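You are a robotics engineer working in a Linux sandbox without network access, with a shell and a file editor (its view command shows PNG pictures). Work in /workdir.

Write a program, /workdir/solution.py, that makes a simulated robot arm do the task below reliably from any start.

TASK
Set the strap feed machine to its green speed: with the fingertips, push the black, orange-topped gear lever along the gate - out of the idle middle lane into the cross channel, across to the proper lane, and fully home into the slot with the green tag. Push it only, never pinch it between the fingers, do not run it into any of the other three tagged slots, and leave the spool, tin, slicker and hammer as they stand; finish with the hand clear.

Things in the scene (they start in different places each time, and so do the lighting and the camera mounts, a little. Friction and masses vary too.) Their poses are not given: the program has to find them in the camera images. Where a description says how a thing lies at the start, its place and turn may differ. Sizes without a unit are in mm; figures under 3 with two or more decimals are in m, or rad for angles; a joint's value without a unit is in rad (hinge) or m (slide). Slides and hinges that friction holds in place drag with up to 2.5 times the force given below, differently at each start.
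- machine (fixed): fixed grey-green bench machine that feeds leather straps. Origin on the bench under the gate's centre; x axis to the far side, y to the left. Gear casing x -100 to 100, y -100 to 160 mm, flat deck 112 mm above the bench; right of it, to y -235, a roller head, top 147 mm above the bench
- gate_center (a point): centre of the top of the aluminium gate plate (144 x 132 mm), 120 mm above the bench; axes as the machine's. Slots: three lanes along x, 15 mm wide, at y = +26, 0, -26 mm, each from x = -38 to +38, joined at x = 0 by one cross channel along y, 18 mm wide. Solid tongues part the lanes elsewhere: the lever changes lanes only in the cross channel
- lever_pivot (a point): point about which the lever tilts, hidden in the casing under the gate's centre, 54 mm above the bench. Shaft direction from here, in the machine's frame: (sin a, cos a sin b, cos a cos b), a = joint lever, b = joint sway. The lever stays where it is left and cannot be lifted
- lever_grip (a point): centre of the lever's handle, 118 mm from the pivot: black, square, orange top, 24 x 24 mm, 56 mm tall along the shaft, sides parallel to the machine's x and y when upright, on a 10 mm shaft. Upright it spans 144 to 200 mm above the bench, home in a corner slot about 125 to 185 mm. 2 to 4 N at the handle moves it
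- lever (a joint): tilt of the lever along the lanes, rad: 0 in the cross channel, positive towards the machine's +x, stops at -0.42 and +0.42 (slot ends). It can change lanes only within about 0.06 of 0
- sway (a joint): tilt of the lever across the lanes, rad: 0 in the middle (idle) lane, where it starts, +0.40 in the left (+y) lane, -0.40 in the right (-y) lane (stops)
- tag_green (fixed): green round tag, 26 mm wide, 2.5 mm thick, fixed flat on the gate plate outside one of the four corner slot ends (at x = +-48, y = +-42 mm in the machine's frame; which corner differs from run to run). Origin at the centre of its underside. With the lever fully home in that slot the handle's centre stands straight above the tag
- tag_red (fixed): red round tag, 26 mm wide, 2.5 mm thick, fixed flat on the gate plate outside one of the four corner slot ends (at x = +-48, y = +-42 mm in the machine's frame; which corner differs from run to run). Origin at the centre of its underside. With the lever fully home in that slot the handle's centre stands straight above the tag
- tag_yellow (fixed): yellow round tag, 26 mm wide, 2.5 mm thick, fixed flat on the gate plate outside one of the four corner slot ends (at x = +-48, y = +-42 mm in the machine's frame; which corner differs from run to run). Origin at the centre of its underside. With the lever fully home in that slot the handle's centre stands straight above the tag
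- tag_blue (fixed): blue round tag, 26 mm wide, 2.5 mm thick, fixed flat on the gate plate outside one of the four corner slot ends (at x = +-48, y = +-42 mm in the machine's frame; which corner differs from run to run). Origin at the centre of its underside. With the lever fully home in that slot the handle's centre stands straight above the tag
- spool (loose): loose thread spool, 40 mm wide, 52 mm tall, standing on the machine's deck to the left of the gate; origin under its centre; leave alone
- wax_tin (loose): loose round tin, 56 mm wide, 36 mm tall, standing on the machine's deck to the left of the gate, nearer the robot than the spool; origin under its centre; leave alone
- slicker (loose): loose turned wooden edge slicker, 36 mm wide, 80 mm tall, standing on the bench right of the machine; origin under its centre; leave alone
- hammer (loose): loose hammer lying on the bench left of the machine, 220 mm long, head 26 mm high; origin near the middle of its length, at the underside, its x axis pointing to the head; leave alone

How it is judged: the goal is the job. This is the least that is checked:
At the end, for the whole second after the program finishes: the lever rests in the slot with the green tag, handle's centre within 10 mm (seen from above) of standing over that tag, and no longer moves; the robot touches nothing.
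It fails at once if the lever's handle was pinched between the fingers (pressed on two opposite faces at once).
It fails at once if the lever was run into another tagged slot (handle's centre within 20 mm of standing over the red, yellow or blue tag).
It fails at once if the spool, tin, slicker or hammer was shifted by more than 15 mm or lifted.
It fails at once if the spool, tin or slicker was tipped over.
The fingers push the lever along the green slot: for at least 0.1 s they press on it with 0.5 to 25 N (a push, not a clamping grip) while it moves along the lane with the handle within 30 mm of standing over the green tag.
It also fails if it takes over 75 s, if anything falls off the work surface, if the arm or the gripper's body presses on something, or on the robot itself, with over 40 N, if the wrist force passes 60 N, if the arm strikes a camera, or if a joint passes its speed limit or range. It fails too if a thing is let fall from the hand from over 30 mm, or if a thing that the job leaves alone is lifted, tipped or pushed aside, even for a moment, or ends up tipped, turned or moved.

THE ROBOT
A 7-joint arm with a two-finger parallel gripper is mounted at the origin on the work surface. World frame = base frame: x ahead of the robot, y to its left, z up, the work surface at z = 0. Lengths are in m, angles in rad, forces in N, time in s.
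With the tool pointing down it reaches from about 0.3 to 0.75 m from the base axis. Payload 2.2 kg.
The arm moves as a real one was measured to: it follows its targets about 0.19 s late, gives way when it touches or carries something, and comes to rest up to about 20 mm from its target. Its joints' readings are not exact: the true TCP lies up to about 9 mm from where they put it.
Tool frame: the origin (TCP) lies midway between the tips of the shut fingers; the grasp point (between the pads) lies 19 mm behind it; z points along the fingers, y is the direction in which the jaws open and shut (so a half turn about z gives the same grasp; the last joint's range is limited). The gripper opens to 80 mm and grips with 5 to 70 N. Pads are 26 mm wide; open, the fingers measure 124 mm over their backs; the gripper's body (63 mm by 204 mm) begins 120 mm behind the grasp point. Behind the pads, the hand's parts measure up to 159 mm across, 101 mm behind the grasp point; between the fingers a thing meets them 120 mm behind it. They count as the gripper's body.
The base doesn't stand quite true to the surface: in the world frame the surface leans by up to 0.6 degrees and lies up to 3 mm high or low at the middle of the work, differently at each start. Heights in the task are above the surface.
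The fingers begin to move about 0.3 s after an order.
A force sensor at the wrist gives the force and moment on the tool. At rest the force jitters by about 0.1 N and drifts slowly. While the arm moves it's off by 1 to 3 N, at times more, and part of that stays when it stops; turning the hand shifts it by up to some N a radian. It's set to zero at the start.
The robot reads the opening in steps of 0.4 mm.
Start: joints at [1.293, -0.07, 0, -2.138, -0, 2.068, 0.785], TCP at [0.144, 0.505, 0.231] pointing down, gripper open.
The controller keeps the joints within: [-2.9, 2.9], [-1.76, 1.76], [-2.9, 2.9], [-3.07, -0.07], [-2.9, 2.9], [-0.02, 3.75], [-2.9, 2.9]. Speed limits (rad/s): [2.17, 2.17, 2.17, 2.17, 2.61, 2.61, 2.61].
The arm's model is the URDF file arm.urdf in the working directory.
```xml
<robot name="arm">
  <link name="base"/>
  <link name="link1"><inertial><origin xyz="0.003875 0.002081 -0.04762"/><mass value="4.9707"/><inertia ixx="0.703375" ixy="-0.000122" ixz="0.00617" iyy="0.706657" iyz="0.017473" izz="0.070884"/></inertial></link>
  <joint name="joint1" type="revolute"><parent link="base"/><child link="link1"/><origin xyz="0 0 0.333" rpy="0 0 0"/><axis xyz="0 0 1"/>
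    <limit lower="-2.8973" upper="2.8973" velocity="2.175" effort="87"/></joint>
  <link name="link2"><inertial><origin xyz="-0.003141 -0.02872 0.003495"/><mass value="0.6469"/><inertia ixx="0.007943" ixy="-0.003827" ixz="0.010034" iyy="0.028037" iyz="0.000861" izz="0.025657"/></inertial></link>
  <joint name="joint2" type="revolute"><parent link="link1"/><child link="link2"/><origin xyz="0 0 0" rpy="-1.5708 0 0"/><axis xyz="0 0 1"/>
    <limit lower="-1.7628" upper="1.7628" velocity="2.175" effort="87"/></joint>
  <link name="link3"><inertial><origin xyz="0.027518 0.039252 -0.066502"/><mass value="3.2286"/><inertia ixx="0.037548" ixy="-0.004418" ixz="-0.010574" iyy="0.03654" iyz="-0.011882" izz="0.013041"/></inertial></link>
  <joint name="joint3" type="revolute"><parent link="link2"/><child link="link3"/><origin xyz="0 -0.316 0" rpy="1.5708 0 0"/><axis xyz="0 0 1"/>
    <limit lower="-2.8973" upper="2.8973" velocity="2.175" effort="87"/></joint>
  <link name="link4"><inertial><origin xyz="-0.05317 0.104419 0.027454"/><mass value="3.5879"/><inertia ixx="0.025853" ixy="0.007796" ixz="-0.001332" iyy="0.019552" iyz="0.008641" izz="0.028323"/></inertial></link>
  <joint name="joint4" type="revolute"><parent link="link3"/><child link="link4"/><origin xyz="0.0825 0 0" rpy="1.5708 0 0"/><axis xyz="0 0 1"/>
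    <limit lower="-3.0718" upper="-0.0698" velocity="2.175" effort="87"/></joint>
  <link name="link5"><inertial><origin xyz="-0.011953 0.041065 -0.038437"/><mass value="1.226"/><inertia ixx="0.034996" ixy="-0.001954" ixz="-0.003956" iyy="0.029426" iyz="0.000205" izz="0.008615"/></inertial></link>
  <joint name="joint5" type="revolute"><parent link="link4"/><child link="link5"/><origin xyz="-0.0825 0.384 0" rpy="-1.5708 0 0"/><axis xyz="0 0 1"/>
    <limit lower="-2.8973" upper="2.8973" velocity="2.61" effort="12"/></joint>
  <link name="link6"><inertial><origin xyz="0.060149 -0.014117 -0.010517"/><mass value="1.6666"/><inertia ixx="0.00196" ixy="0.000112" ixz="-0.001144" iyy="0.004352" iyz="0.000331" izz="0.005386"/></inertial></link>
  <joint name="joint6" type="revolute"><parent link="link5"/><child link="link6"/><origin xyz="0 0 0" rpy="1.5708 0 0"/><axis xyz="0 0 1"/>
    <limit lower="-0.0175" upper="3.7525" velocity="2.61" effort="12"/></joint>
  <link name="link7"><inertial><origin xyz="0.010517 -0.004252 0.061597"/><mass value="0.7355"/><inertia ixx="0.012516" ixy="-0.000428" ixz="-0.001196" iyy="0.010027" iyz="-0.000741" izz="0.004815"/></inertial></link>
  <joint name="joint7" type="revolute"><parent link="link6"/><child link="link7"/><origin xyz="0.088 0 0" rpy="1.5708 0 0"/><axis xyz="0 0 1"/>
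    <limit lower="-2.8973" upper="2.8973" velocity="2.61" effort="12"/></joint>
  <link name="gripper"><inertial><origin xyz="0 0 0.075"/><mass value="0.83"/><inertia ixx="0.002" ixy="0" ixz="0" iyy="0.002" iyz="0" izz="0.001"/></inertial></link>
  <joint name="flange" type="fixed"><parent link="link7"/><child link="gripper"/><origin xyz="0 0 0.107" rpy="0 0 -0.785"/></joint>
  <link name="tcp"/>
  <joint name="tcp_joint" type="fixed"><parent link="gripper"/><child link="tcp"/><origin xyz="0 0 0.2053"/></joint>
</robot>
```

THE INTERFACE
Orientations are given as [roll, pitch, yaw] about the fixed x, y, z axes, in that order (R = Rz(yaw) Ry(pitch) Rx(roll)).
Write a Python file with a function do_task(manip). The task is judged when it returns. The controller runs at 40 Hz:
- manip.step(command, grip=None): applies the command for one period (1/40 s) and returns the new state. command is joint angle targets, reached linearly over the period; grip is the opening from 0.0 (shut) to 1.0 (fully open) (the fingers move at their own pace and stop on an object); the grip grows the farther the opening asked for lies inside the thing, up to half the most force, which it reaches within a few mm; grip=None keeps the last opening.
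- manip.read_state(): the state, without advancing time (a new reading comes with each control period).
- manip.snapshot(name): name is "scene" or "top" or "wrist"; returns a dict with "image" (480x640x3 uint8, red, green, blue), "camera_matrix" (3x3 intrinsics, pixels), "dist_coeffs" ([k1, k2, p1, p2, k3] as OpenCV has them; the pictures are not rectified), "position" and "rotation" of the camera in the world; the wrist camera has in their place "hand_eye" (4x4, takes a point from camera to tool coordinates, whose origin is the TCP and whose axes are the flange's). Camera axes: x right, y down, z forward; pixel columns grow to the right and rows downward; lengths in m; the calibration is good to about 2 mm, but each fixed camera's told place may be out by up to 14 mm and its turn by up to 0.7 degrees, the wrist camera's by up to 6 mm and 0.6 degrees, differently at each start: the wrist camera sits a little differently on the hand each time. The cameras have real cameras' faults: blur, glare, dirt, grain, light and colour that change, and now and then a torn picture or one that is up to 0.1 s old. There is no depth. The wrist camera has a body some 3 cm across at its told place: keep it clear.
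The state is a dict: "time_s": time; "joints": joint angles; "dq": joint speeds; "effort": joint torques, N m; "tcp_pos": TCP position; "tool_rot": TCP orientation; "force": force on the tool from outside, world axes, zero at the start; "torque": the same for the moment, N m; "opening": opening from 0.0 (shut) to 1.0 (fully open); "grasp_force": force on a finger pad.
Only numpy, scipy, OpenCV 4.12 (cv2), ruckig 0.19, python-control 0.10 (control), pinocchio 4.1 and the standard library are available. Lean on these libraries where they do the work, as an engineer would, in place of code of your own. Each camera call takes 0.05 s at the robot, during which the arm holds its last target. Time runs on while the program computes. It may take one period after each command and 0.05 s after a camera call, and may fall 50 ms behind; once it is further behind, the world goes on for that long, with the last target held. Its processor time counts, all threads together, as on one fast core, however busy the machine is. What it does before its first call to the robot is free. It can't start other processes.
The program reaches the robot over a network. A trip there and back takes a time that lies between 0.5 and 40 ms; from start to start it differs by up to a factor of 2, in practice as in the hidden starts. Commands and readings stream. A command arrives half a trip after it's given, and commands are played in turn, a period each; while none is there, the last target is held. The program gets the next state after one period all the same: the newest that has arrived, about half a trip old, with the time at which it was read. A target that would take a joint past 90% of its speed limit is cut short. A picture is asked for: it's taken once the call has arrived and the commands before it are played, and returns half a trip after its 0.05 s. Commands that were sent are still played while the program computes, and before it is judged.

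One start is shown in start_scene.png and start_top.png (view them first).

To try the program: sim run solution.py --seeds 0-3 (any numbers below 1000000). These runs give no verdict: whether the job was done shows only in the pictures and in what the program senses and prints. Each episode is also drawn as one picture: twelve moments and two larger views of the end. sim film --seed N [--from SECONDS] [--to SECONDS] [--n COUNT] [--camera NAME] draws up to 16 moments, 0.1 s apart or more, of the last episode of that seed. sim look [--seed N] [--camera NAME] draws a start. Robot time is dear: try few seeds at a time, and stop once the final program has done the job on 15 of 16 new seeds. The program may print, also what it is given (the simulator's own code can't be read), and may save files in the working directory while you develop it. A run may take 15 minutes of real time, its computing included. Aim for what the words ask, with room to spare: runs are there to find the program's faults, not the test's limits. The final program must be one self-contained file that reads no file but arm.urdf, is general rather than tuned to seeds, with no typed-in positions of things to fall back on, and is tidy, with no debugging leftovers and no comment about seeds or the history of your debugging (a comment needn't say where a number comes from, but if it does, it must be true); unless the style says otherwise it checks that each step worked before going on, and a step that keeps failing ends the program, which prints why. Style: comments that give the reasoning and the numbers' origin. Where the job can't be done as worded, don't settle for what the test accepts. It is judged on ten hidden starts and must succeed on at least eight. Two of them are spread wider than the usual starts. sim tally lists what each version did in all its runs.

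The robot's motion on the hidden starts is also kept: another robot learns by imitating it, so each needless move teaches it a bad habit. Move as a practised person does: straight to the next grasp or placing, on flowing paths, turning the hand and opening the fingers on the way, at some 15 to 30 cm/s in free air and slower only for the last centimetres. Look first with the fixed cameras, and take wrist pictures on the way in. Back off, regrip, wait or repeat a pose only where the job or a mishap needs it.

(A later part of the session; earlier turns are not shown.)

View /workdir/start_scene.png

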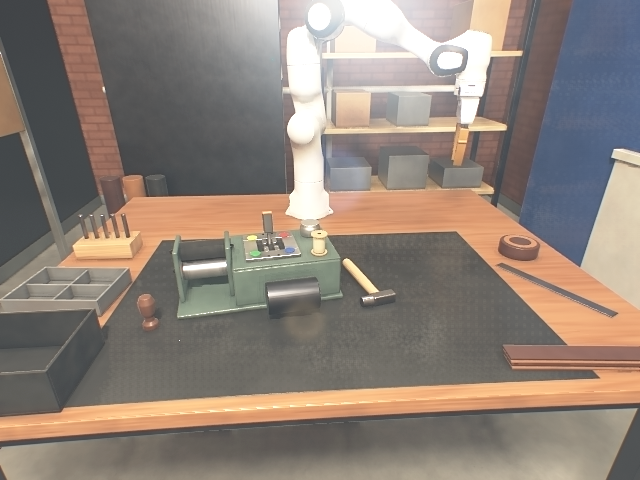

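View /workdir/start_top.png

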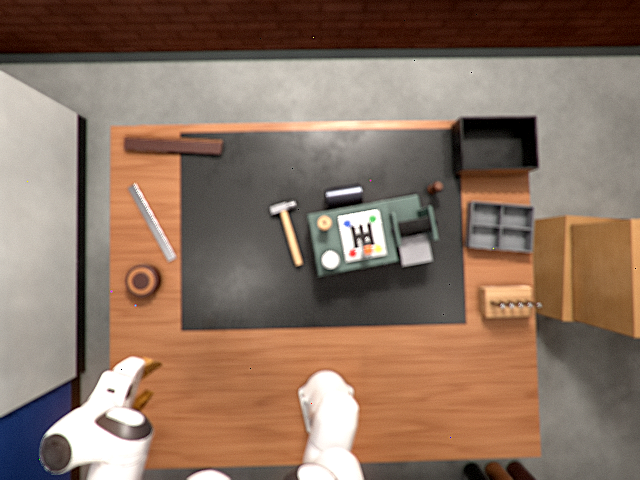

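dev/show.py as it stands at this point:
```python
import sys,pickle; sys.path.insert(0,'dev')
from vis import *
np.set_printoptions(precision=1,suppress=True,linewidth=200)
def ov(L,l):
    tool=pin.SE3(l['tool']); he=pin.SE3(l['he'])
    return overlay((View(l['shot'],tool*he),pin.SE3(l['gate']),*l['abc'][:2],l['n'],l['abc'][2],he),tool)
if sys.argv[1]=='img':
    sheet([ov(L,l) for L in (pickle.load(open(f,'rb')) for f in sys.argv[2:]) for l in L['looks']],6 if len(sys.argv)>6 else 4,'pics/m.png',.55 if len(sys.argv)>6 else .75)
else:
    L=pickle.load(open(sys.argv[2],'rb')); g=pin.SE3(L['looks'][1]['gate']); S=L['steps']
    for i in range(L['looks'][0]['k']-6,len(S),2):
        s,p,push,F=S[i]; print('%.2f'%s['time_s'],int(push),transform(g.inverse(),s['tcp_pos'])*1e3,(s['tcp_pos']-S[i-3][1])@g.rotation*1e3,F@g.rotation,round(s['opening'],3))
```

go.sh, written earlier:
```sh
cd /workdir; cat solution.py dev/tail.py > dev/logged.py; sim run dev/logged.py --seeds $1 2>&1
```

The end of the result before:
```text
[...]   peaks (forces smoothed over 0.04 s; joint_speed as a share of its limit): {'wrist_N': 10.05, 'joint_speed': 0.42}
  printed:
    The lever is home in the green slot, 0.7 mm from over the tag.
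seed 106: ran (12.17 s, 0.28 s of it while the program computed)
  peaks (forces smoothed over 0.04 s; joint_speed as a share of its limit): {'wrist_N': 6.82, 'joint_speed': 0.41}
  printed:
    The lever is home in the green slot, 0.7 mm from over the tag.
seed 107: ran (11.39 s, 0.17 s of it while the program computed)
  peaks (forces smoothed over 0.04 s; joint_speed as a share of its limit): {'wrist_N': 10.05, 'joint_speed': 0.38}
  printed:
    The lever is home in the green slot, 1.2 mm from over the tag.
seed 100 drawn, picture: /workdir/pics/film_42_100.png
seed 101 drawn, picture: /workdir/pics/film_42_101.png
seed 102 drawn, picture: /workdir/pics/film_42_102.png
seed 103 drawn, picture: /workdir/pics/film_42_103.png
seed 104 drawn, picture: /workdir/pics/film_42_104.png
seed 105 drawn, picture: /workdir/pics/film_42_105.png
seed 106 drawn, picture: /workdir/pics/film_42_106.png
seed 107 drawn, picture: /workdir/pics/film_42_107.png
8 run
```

```bash
cd /workdir; sed -i '/^from scipy.spatial.transform import Rotation$/d' solution.py; grep -c Rotation solution.py; sim run solution.py --seeds 108-115 | grep -v drawn; python3 - <<'E'
import cv2,glob,numpy as np
ims=[]
for s in range(100,116):
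    i=cv2.imread(glob.glob(f'/workdir/pics/film_*_{s}.png')[-1])[675:1010,120:480].copy(); i=cv2.resize(i,None,fx=1.25,fy=1.25); cv2.putText(i,str(s),(5,40),0,.8,(0,255,255),2); ims.append(i)
cv2.imwrite('/workdir/pics/m.png',np.vstack([np.hstack(ims[k:k+4]) for k in range(0,16,4)]))
E
sim tally | tail -30
```

View /workdir/pics/m.png

```text
0
seed 108: ran (10.92 s, 0.12 s of it while the program computed)
  peaks (forces smoothed over 0.04 s; joint_speed as a share of its limit): {'wrist_N': 8.91, 'joint_speed': 0.31}
  printed:
    The lever is home in the green slot, 0.9 mm from over the tag.
seed 109: ran (11.45 s, 0.3 s of it while the program computed)
  peaks (forces smoothed over 0.04 s; joint_speed as a share of its limit): {'wrist_N': 9.01, 'joint_speed': 0.33}
  printed:
    The lever is home in the green slot, 1.4 mm from over the tag.
seed 110: ran (11.42 s, 0.23 s of it while the program computed)
  peaks (forces smoothed over 0.04 s; joint_speed as a share of its limit): {'wrist_N': 7.87, 'joint_speed': 0.35}
  printed:
    The lever is home in the green slot, 2.4 mm from over the tag.
seed 111: ran (10.66 s, 0.2 s of it while the program computed)
  peaks (forces smoothed over 0.04 s; joint_speed as a share of its limit): {'wrist_N': 9.2, 'joint_speed': 0.39}
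  printed:
    The lever is home in the green slot, 0.4 mm from over the tag.
seed 112: ran (10.92 s, 0.24 s of it while the program computed)
  peaks (forces smoothed over 0.04 s; joint_speed as a share of its limit): {'wrist_N': 8.04, 'joint_speed': 0.33}
  printed:
    The lever is home in the green slot, 0.7 mm from over the tag.
seed 113: ran (15.52 s, 0.42 s of it while the program computed)
  peaks (forces smoothed over 0.04 s; joint_speed as a share of its limit): {'wrist_N': 9.93, 'joint_speed': 0.4}
  printed:
    Mishap: the wrist camera does not show the gate and the lever clearly.
    Mishap: the wrist camera does not show the gate and the lever clearly.
    Mishap: the wrist camera does not show the gate and the lever clearly.
    The lever is home in the green slot, 2.8 mm from over the tag.
seed 114: ran (12.03 s, 0.17 s of it while the program computed)
  peaks (forces smoothed over 0.04 s; joint_speed as a share of its limit): {'wrist_N': 8.34, 'joint_speed': 0.36}
  printed:
    The lever is home in the green slot, 1.3 mm from over the tag.
seed 115: ran (13.06 s, 0.17 s of it while the program computed)
  peaks (forces smoothed over 0.04 s; joint_speed as a share of its limit): {'wrist_N': 10.04, 'joint_speed': 0.33}
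  printed:
    The lever is home in the green slot, 1.2 mm from over the tag.
8 run
versions 1-1: 12 runs
version 2, dev/probe1.py: 3 runs, on seeds 0,9-10; peak wrist force 1 N, highest fall 0 mm, largest shift of a thing to be left alone 0 mm
version 3, dev/logged.py: 4 runs, on seeds 0-3; peak wrist force 12 N, highest fall 0 mm, largest shift of a thing to be left alone 0 mm
version 4, dev/probe2.py: 1 runs, on seeds 5; peak wrist force 0 N, highest fall 0 mm, largest shift of a thing to be left alone 0 mm
version 5, dev/logged.py: 8 runs, on seeds 4-11; peak wrist force 10 N, highest fall 0 mm, largest shift of a thing to be left alone 0 mm
version 6, dev/f0.py: 1 runs, on seeds 2; peak wrist force 8 N, highest fall 0 mm, largest shift of a thing to be left alone 0 mm
version 7, dev/f1.py: 1 runs, on seeds 9; peak wrist force 11 N, highest fall 0 mm, largest shift of a thing to be left alone 0 mm
version 8, dev/f2.py: 1 runs, on seeds 7; peak wrist force 9 N, highest fall 0 mm, largest shift of a thing to be left alone 0 mm
version 9, dev/f3.py: 1 runs, on seeds 5; peak wrist force 10 N, highest fall 0 mm, largest shift of a thing to be left alone 0 mm
version 10, dev/f0.py: 1 runs, on seeds 0; peak wrist force 11 N, highest fall 0 mm, largest shift of a thing to be left alone 0 mm
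version 11, dev/f0.py: 1 runs, on seeds 2; peak wrist force 28 N, highest fall 0 mm, largest shift of a thing to be left alone 0 mm
version 12, solution.py: 8 runs, on seeds 100-107; peak wrist force 11 N, highest fall 0 mm, largest shift of a thing to be left alone 0 mm
version 13, solution.py as it stands: 8 runs, on seeds 108-115; peak wrist force 10 N, highest fall 0 mm, largest shift of a thing to be left alone 0 mm
```

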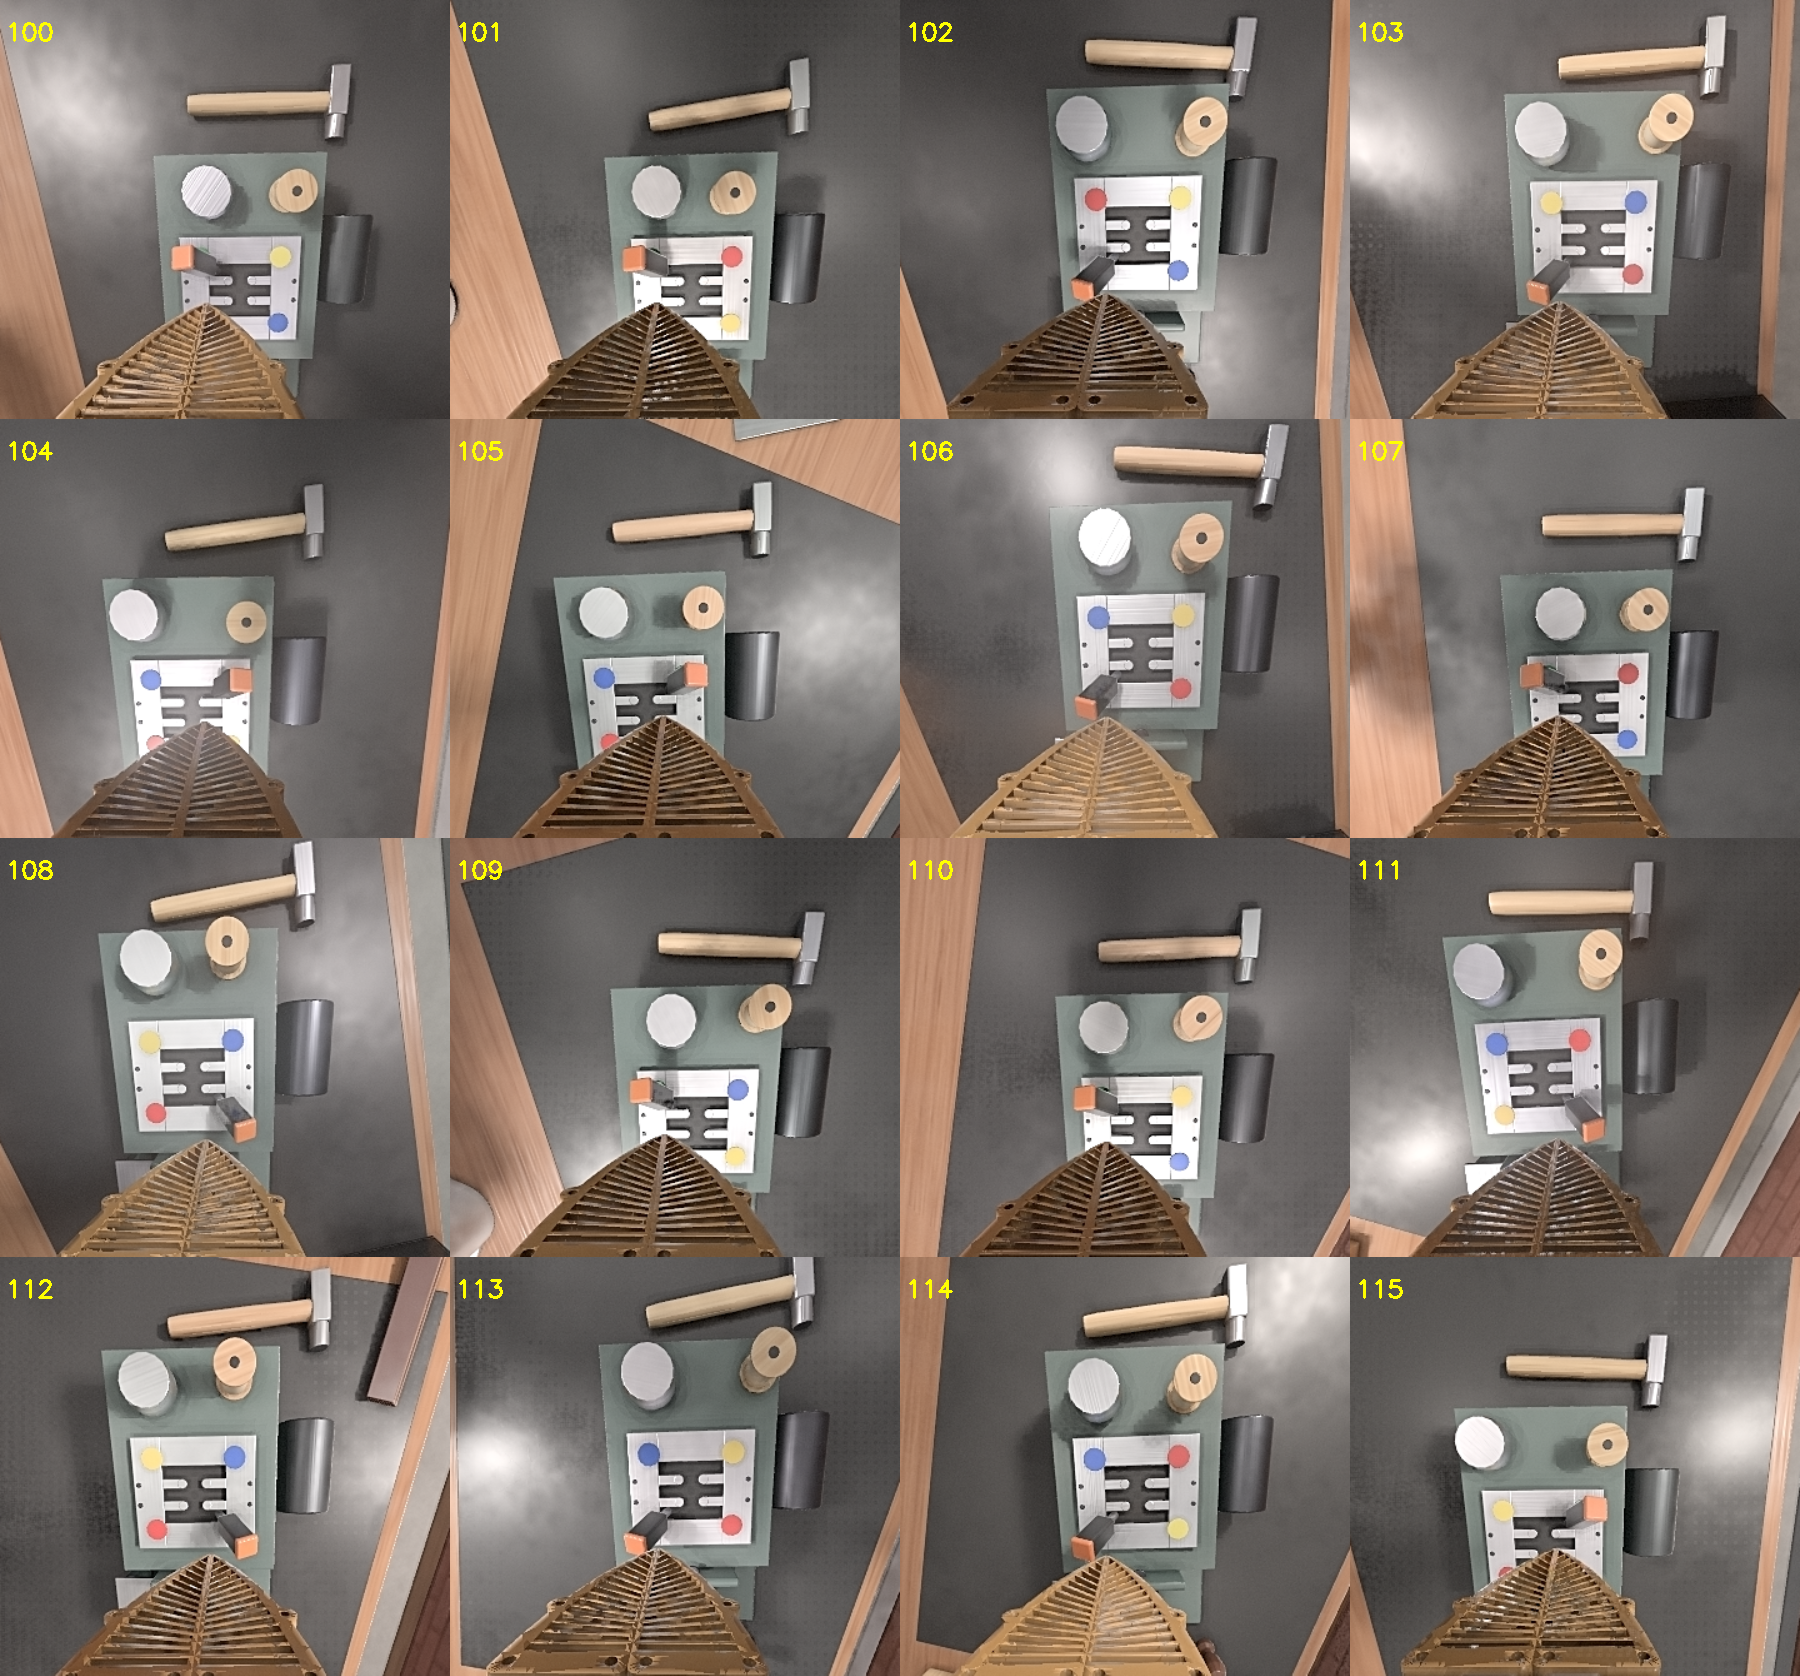

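```bash
cd /workdir; mv data/r_* data/old/; bash dev/go.sh 113,115 | tee /tmp/o; python3 dev/show.py img data/r_*
```

View /workdir/pics/m.png

```text
seed 113: ran (9.52 s, 0.28 s of it while the program computed)
  peaks (forces smoothed over 0.04 s; joint_speed as a share of its limit): {'wrist_N': 2.21, 'joint_speed': 0.4}
  printed:
    top [ 0.604 -0.08 ] a 0.42
    look t=3.5 ok=0 a=0.370 b=-0.035 c=0.04 n=121 gate [603.2 -91.5 122.7] yaw 0.22 he [-5.5 -1. ] green [0.   0.   0.   0.16] cpu 0.07
    look t=3.7 ok=0 a=0.370 b=0.005 c=0.04 n=125 gate [603.9 -91.4 122.8] yaw 0.22 he [-5.5 -0.5] green [0.   0.   0.   0.16] cpu 0.07
    look t=3.9 ok=0 a=0.365 b=-0.030 c=0.04 n=124 gate [604.  -91.8 122.8] yaw 0.22 he [-6.  -0.5] green [0.   0.   0.   0.16] cpu 0.07
    look t=4.1 ok=0 a=0.370 b=-0.030 c=0.05 n=123 gate [603.3 -91.4 122.6] yaw 0.22 he [-5.5 -1. ] green [0.   0.   0.   0.16] cpu 0.08
    Mishap: the wrist camera does not show the gate and the lever clearly.
    look t=4.9 ok=0 a=0.390 b=0.005 c=0.03 n=156 gate [601.6 -91.3 123.1] yaw 0.22 he [-5.5 -1. ] green [0.   0.   0.   0.16] cpu 0.07
    look t=5.1 ok=0 a=0.375 b=0.005 c=0.04 n=159 gate [601.8 -91.4 123. ] yaw 0.22 he [-4.5 -0.5] green [0.   0.   0.   0.16] cpu 0.08
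    look t=5.4 ok=0 a=0.370 b=-0.000 c=0.04 n=160 gate [601.1 -92.3 122.9] yaw 0.22 he [-5.5 -1.5] green [0.   0.   0.   0.16] cpu 0.09
    look t=5.6 ok=0 a=0.370 b=0.005 c=0.03 n=160 gate [601.4 -91.7 123. ] yaw 0.22 he [-5. -1.] green [0.   0.   0.   0.16] cpu 0.10
    Mishap: the wrist camera does not show the gate and the lever clearly.
    look t=5.9 ok=0 a=0.370 b=0.005 c=0.03 n=158 gate [601.6 -92.2 123. ] yaw 0.22 he [-5.5 -1. ] green [0.   0.   0.   0.16] cpu 0.10
    look t=6.1 ok=0 a=0.375 b=0.005 c=0.03 n=160 gate [601.6 -92.2 123. ] yaw 0.22 he [-5.5 -1. ] green [0.   0.   0.   0.16] cpu 0.08
    look t=6.3 ok=0 a=0.370 b=-0.000 c=0.03 n=160 gate [601.6 -92.2 123. ] yaw 0.22 he [-5.5 -1. ] green [0.   0.   0.   0.16] cpu 0.11
    look t=6.5 ok=0 a=0.370 b=0.005 c=0.05 n=163 gate [601.5 -91.7 123.1] yaw 0.22 he [-5. -1.] green [0.   0.   0.   0.16] cpu 0.08
    Mishap: the wrist camera does not show the gate and the lever clearly.
    look t=6.7 ok=0 a=0.375 b=0.005 c=0.04 n=160 gate [601.9 -91.1 123.1] yaw 0.22 he [-4.5 -0.5] green [0.   0.   0.   0.16] cpu 0.10
    look t=6.9 ok=0 a=0.370 b=0.005 c=0.04 n=160 gate [601.6 -92.2 123. ] yaw 0.22 he [-5.5 -1. ] green [0.   0.   0.   0.16] cpu 0.08
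    look t=7.1 ok=0 a=0.375 b=0.005 c=0.05 n=160 gate [601.5 -91.7 123.1] yaw 0.22 he [-5. -1.] green [0.   0.   0.   0.16] cpu 0.11
    look t=7.3 ok=0 a=0.370 b=-0.000 c=0.04 n=161 gate [601.5 -91.7 123. ] yaw 0.22 he [-5. -1.] green [0.   0.   0.   0.16] cpu 0.11
    Mishap: the wrist camera does not show the gate and the lever clearly.
    look t=7.5 ok=0 a=0.370 b=0.005 c=0.04 n=161 gate [601.9 -91.2 123.1] yaw 0.22 he [-4.5 -0.5] green [0.   0.   0.   0.16] cpu 0.07
    look t=7.7 ok=0 a=0.365 b=0.005 c=0.04 n=159 gate [601.9 -91.2 123. ] yaw 0.22 he [-4.5 -0.5] green [0.   0.   0.   0.16] cpu 0.07
    look t=7.9 ok=0 a=0.365 b=0.005 c=0.04 n=159 gate [601.5 -91.8 123. ] yaw 0.22 he [-5. -1.] green [0.   0.   0.   0.16] cpu 0.08
    look t=8.1 ok=0 a=0.370 b=0.005 c=0.04 n=159 gate [601.8 -91.2 123. ] yaw 0.22 he [-4.5 -0.5] green [0.   0.   0.   0.16] cpu 0.07
    Mishap: the wrist camera does not show the gate and the lever clearly.
    Stopped: the wrist camera does not show the gate and the lever clearly.
    data/r_604_-80.pkl
seed 115: ran (12.97 s, 0.05 s of it while the program computed)
  peaks (forces smoothed over 0.04 s; joint_speed as a share of its limit): {'wrist_N': 10.13, 'joint_speed': 0.33}
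  printed:
    top [ 0.564 -0.06 ] a -0.09
    look t=3.2 ok=1 a=-0.090 b=-0.000 c=0.22 n=141 gate [579.2 -59.4 116.2] yaw -0.03 he [-4.5  1.5] green [0.47 0.   0.   0.  ] cpu 0.07
    look t=4.5 ok=1 a=0.050 b=-0.000 c=0.34 n=113 gate [578.1 -60.  116.6] yaw -0.02 he [-4.5  1.5] green [0.81 0.   0.   0.  ] cpu 0.05
      centre dir 1 tip [-20.9  -1.  178.3] slack -4.6 F 3.4
    look t=6.4 ok=1 a=0.010 b=-0.000 c=0.24 n=107 gate [579.  -61.2 116.5] yaw -0.03 he [-4.5  1.5] green [1.21 0.   0.   0.  ] cpu 0.04
      centre dir -1 tip [ 25.2   2.  182.3] slack -0.0 F 3.1
      stop 1 1 off [-0.8  4.2  0.7] F [ 0.4 -5.2  0.6]
      stop 0 1 off [-0.5 -0.5  0.1] F [-7.6 -0.3  1.2]
    look t=11.7 ok=1 a=0.430 b=0.400 c=0.24 n=85 gate [578.5 -59.8 114.1] yaw -0.02 he [-4.   0.7] green [1.21 0.   0.   0.  ] cpu 0.12
    The lever is home in the green slot, 1.2 mm from over the tag.
    data/r_564_-60.pkl
seed 113 drawn, picture: /workdir/pics/film_52_113.png
seed 115 drawn, picture: /workdir/pics/film_52_115.png
2 run
```

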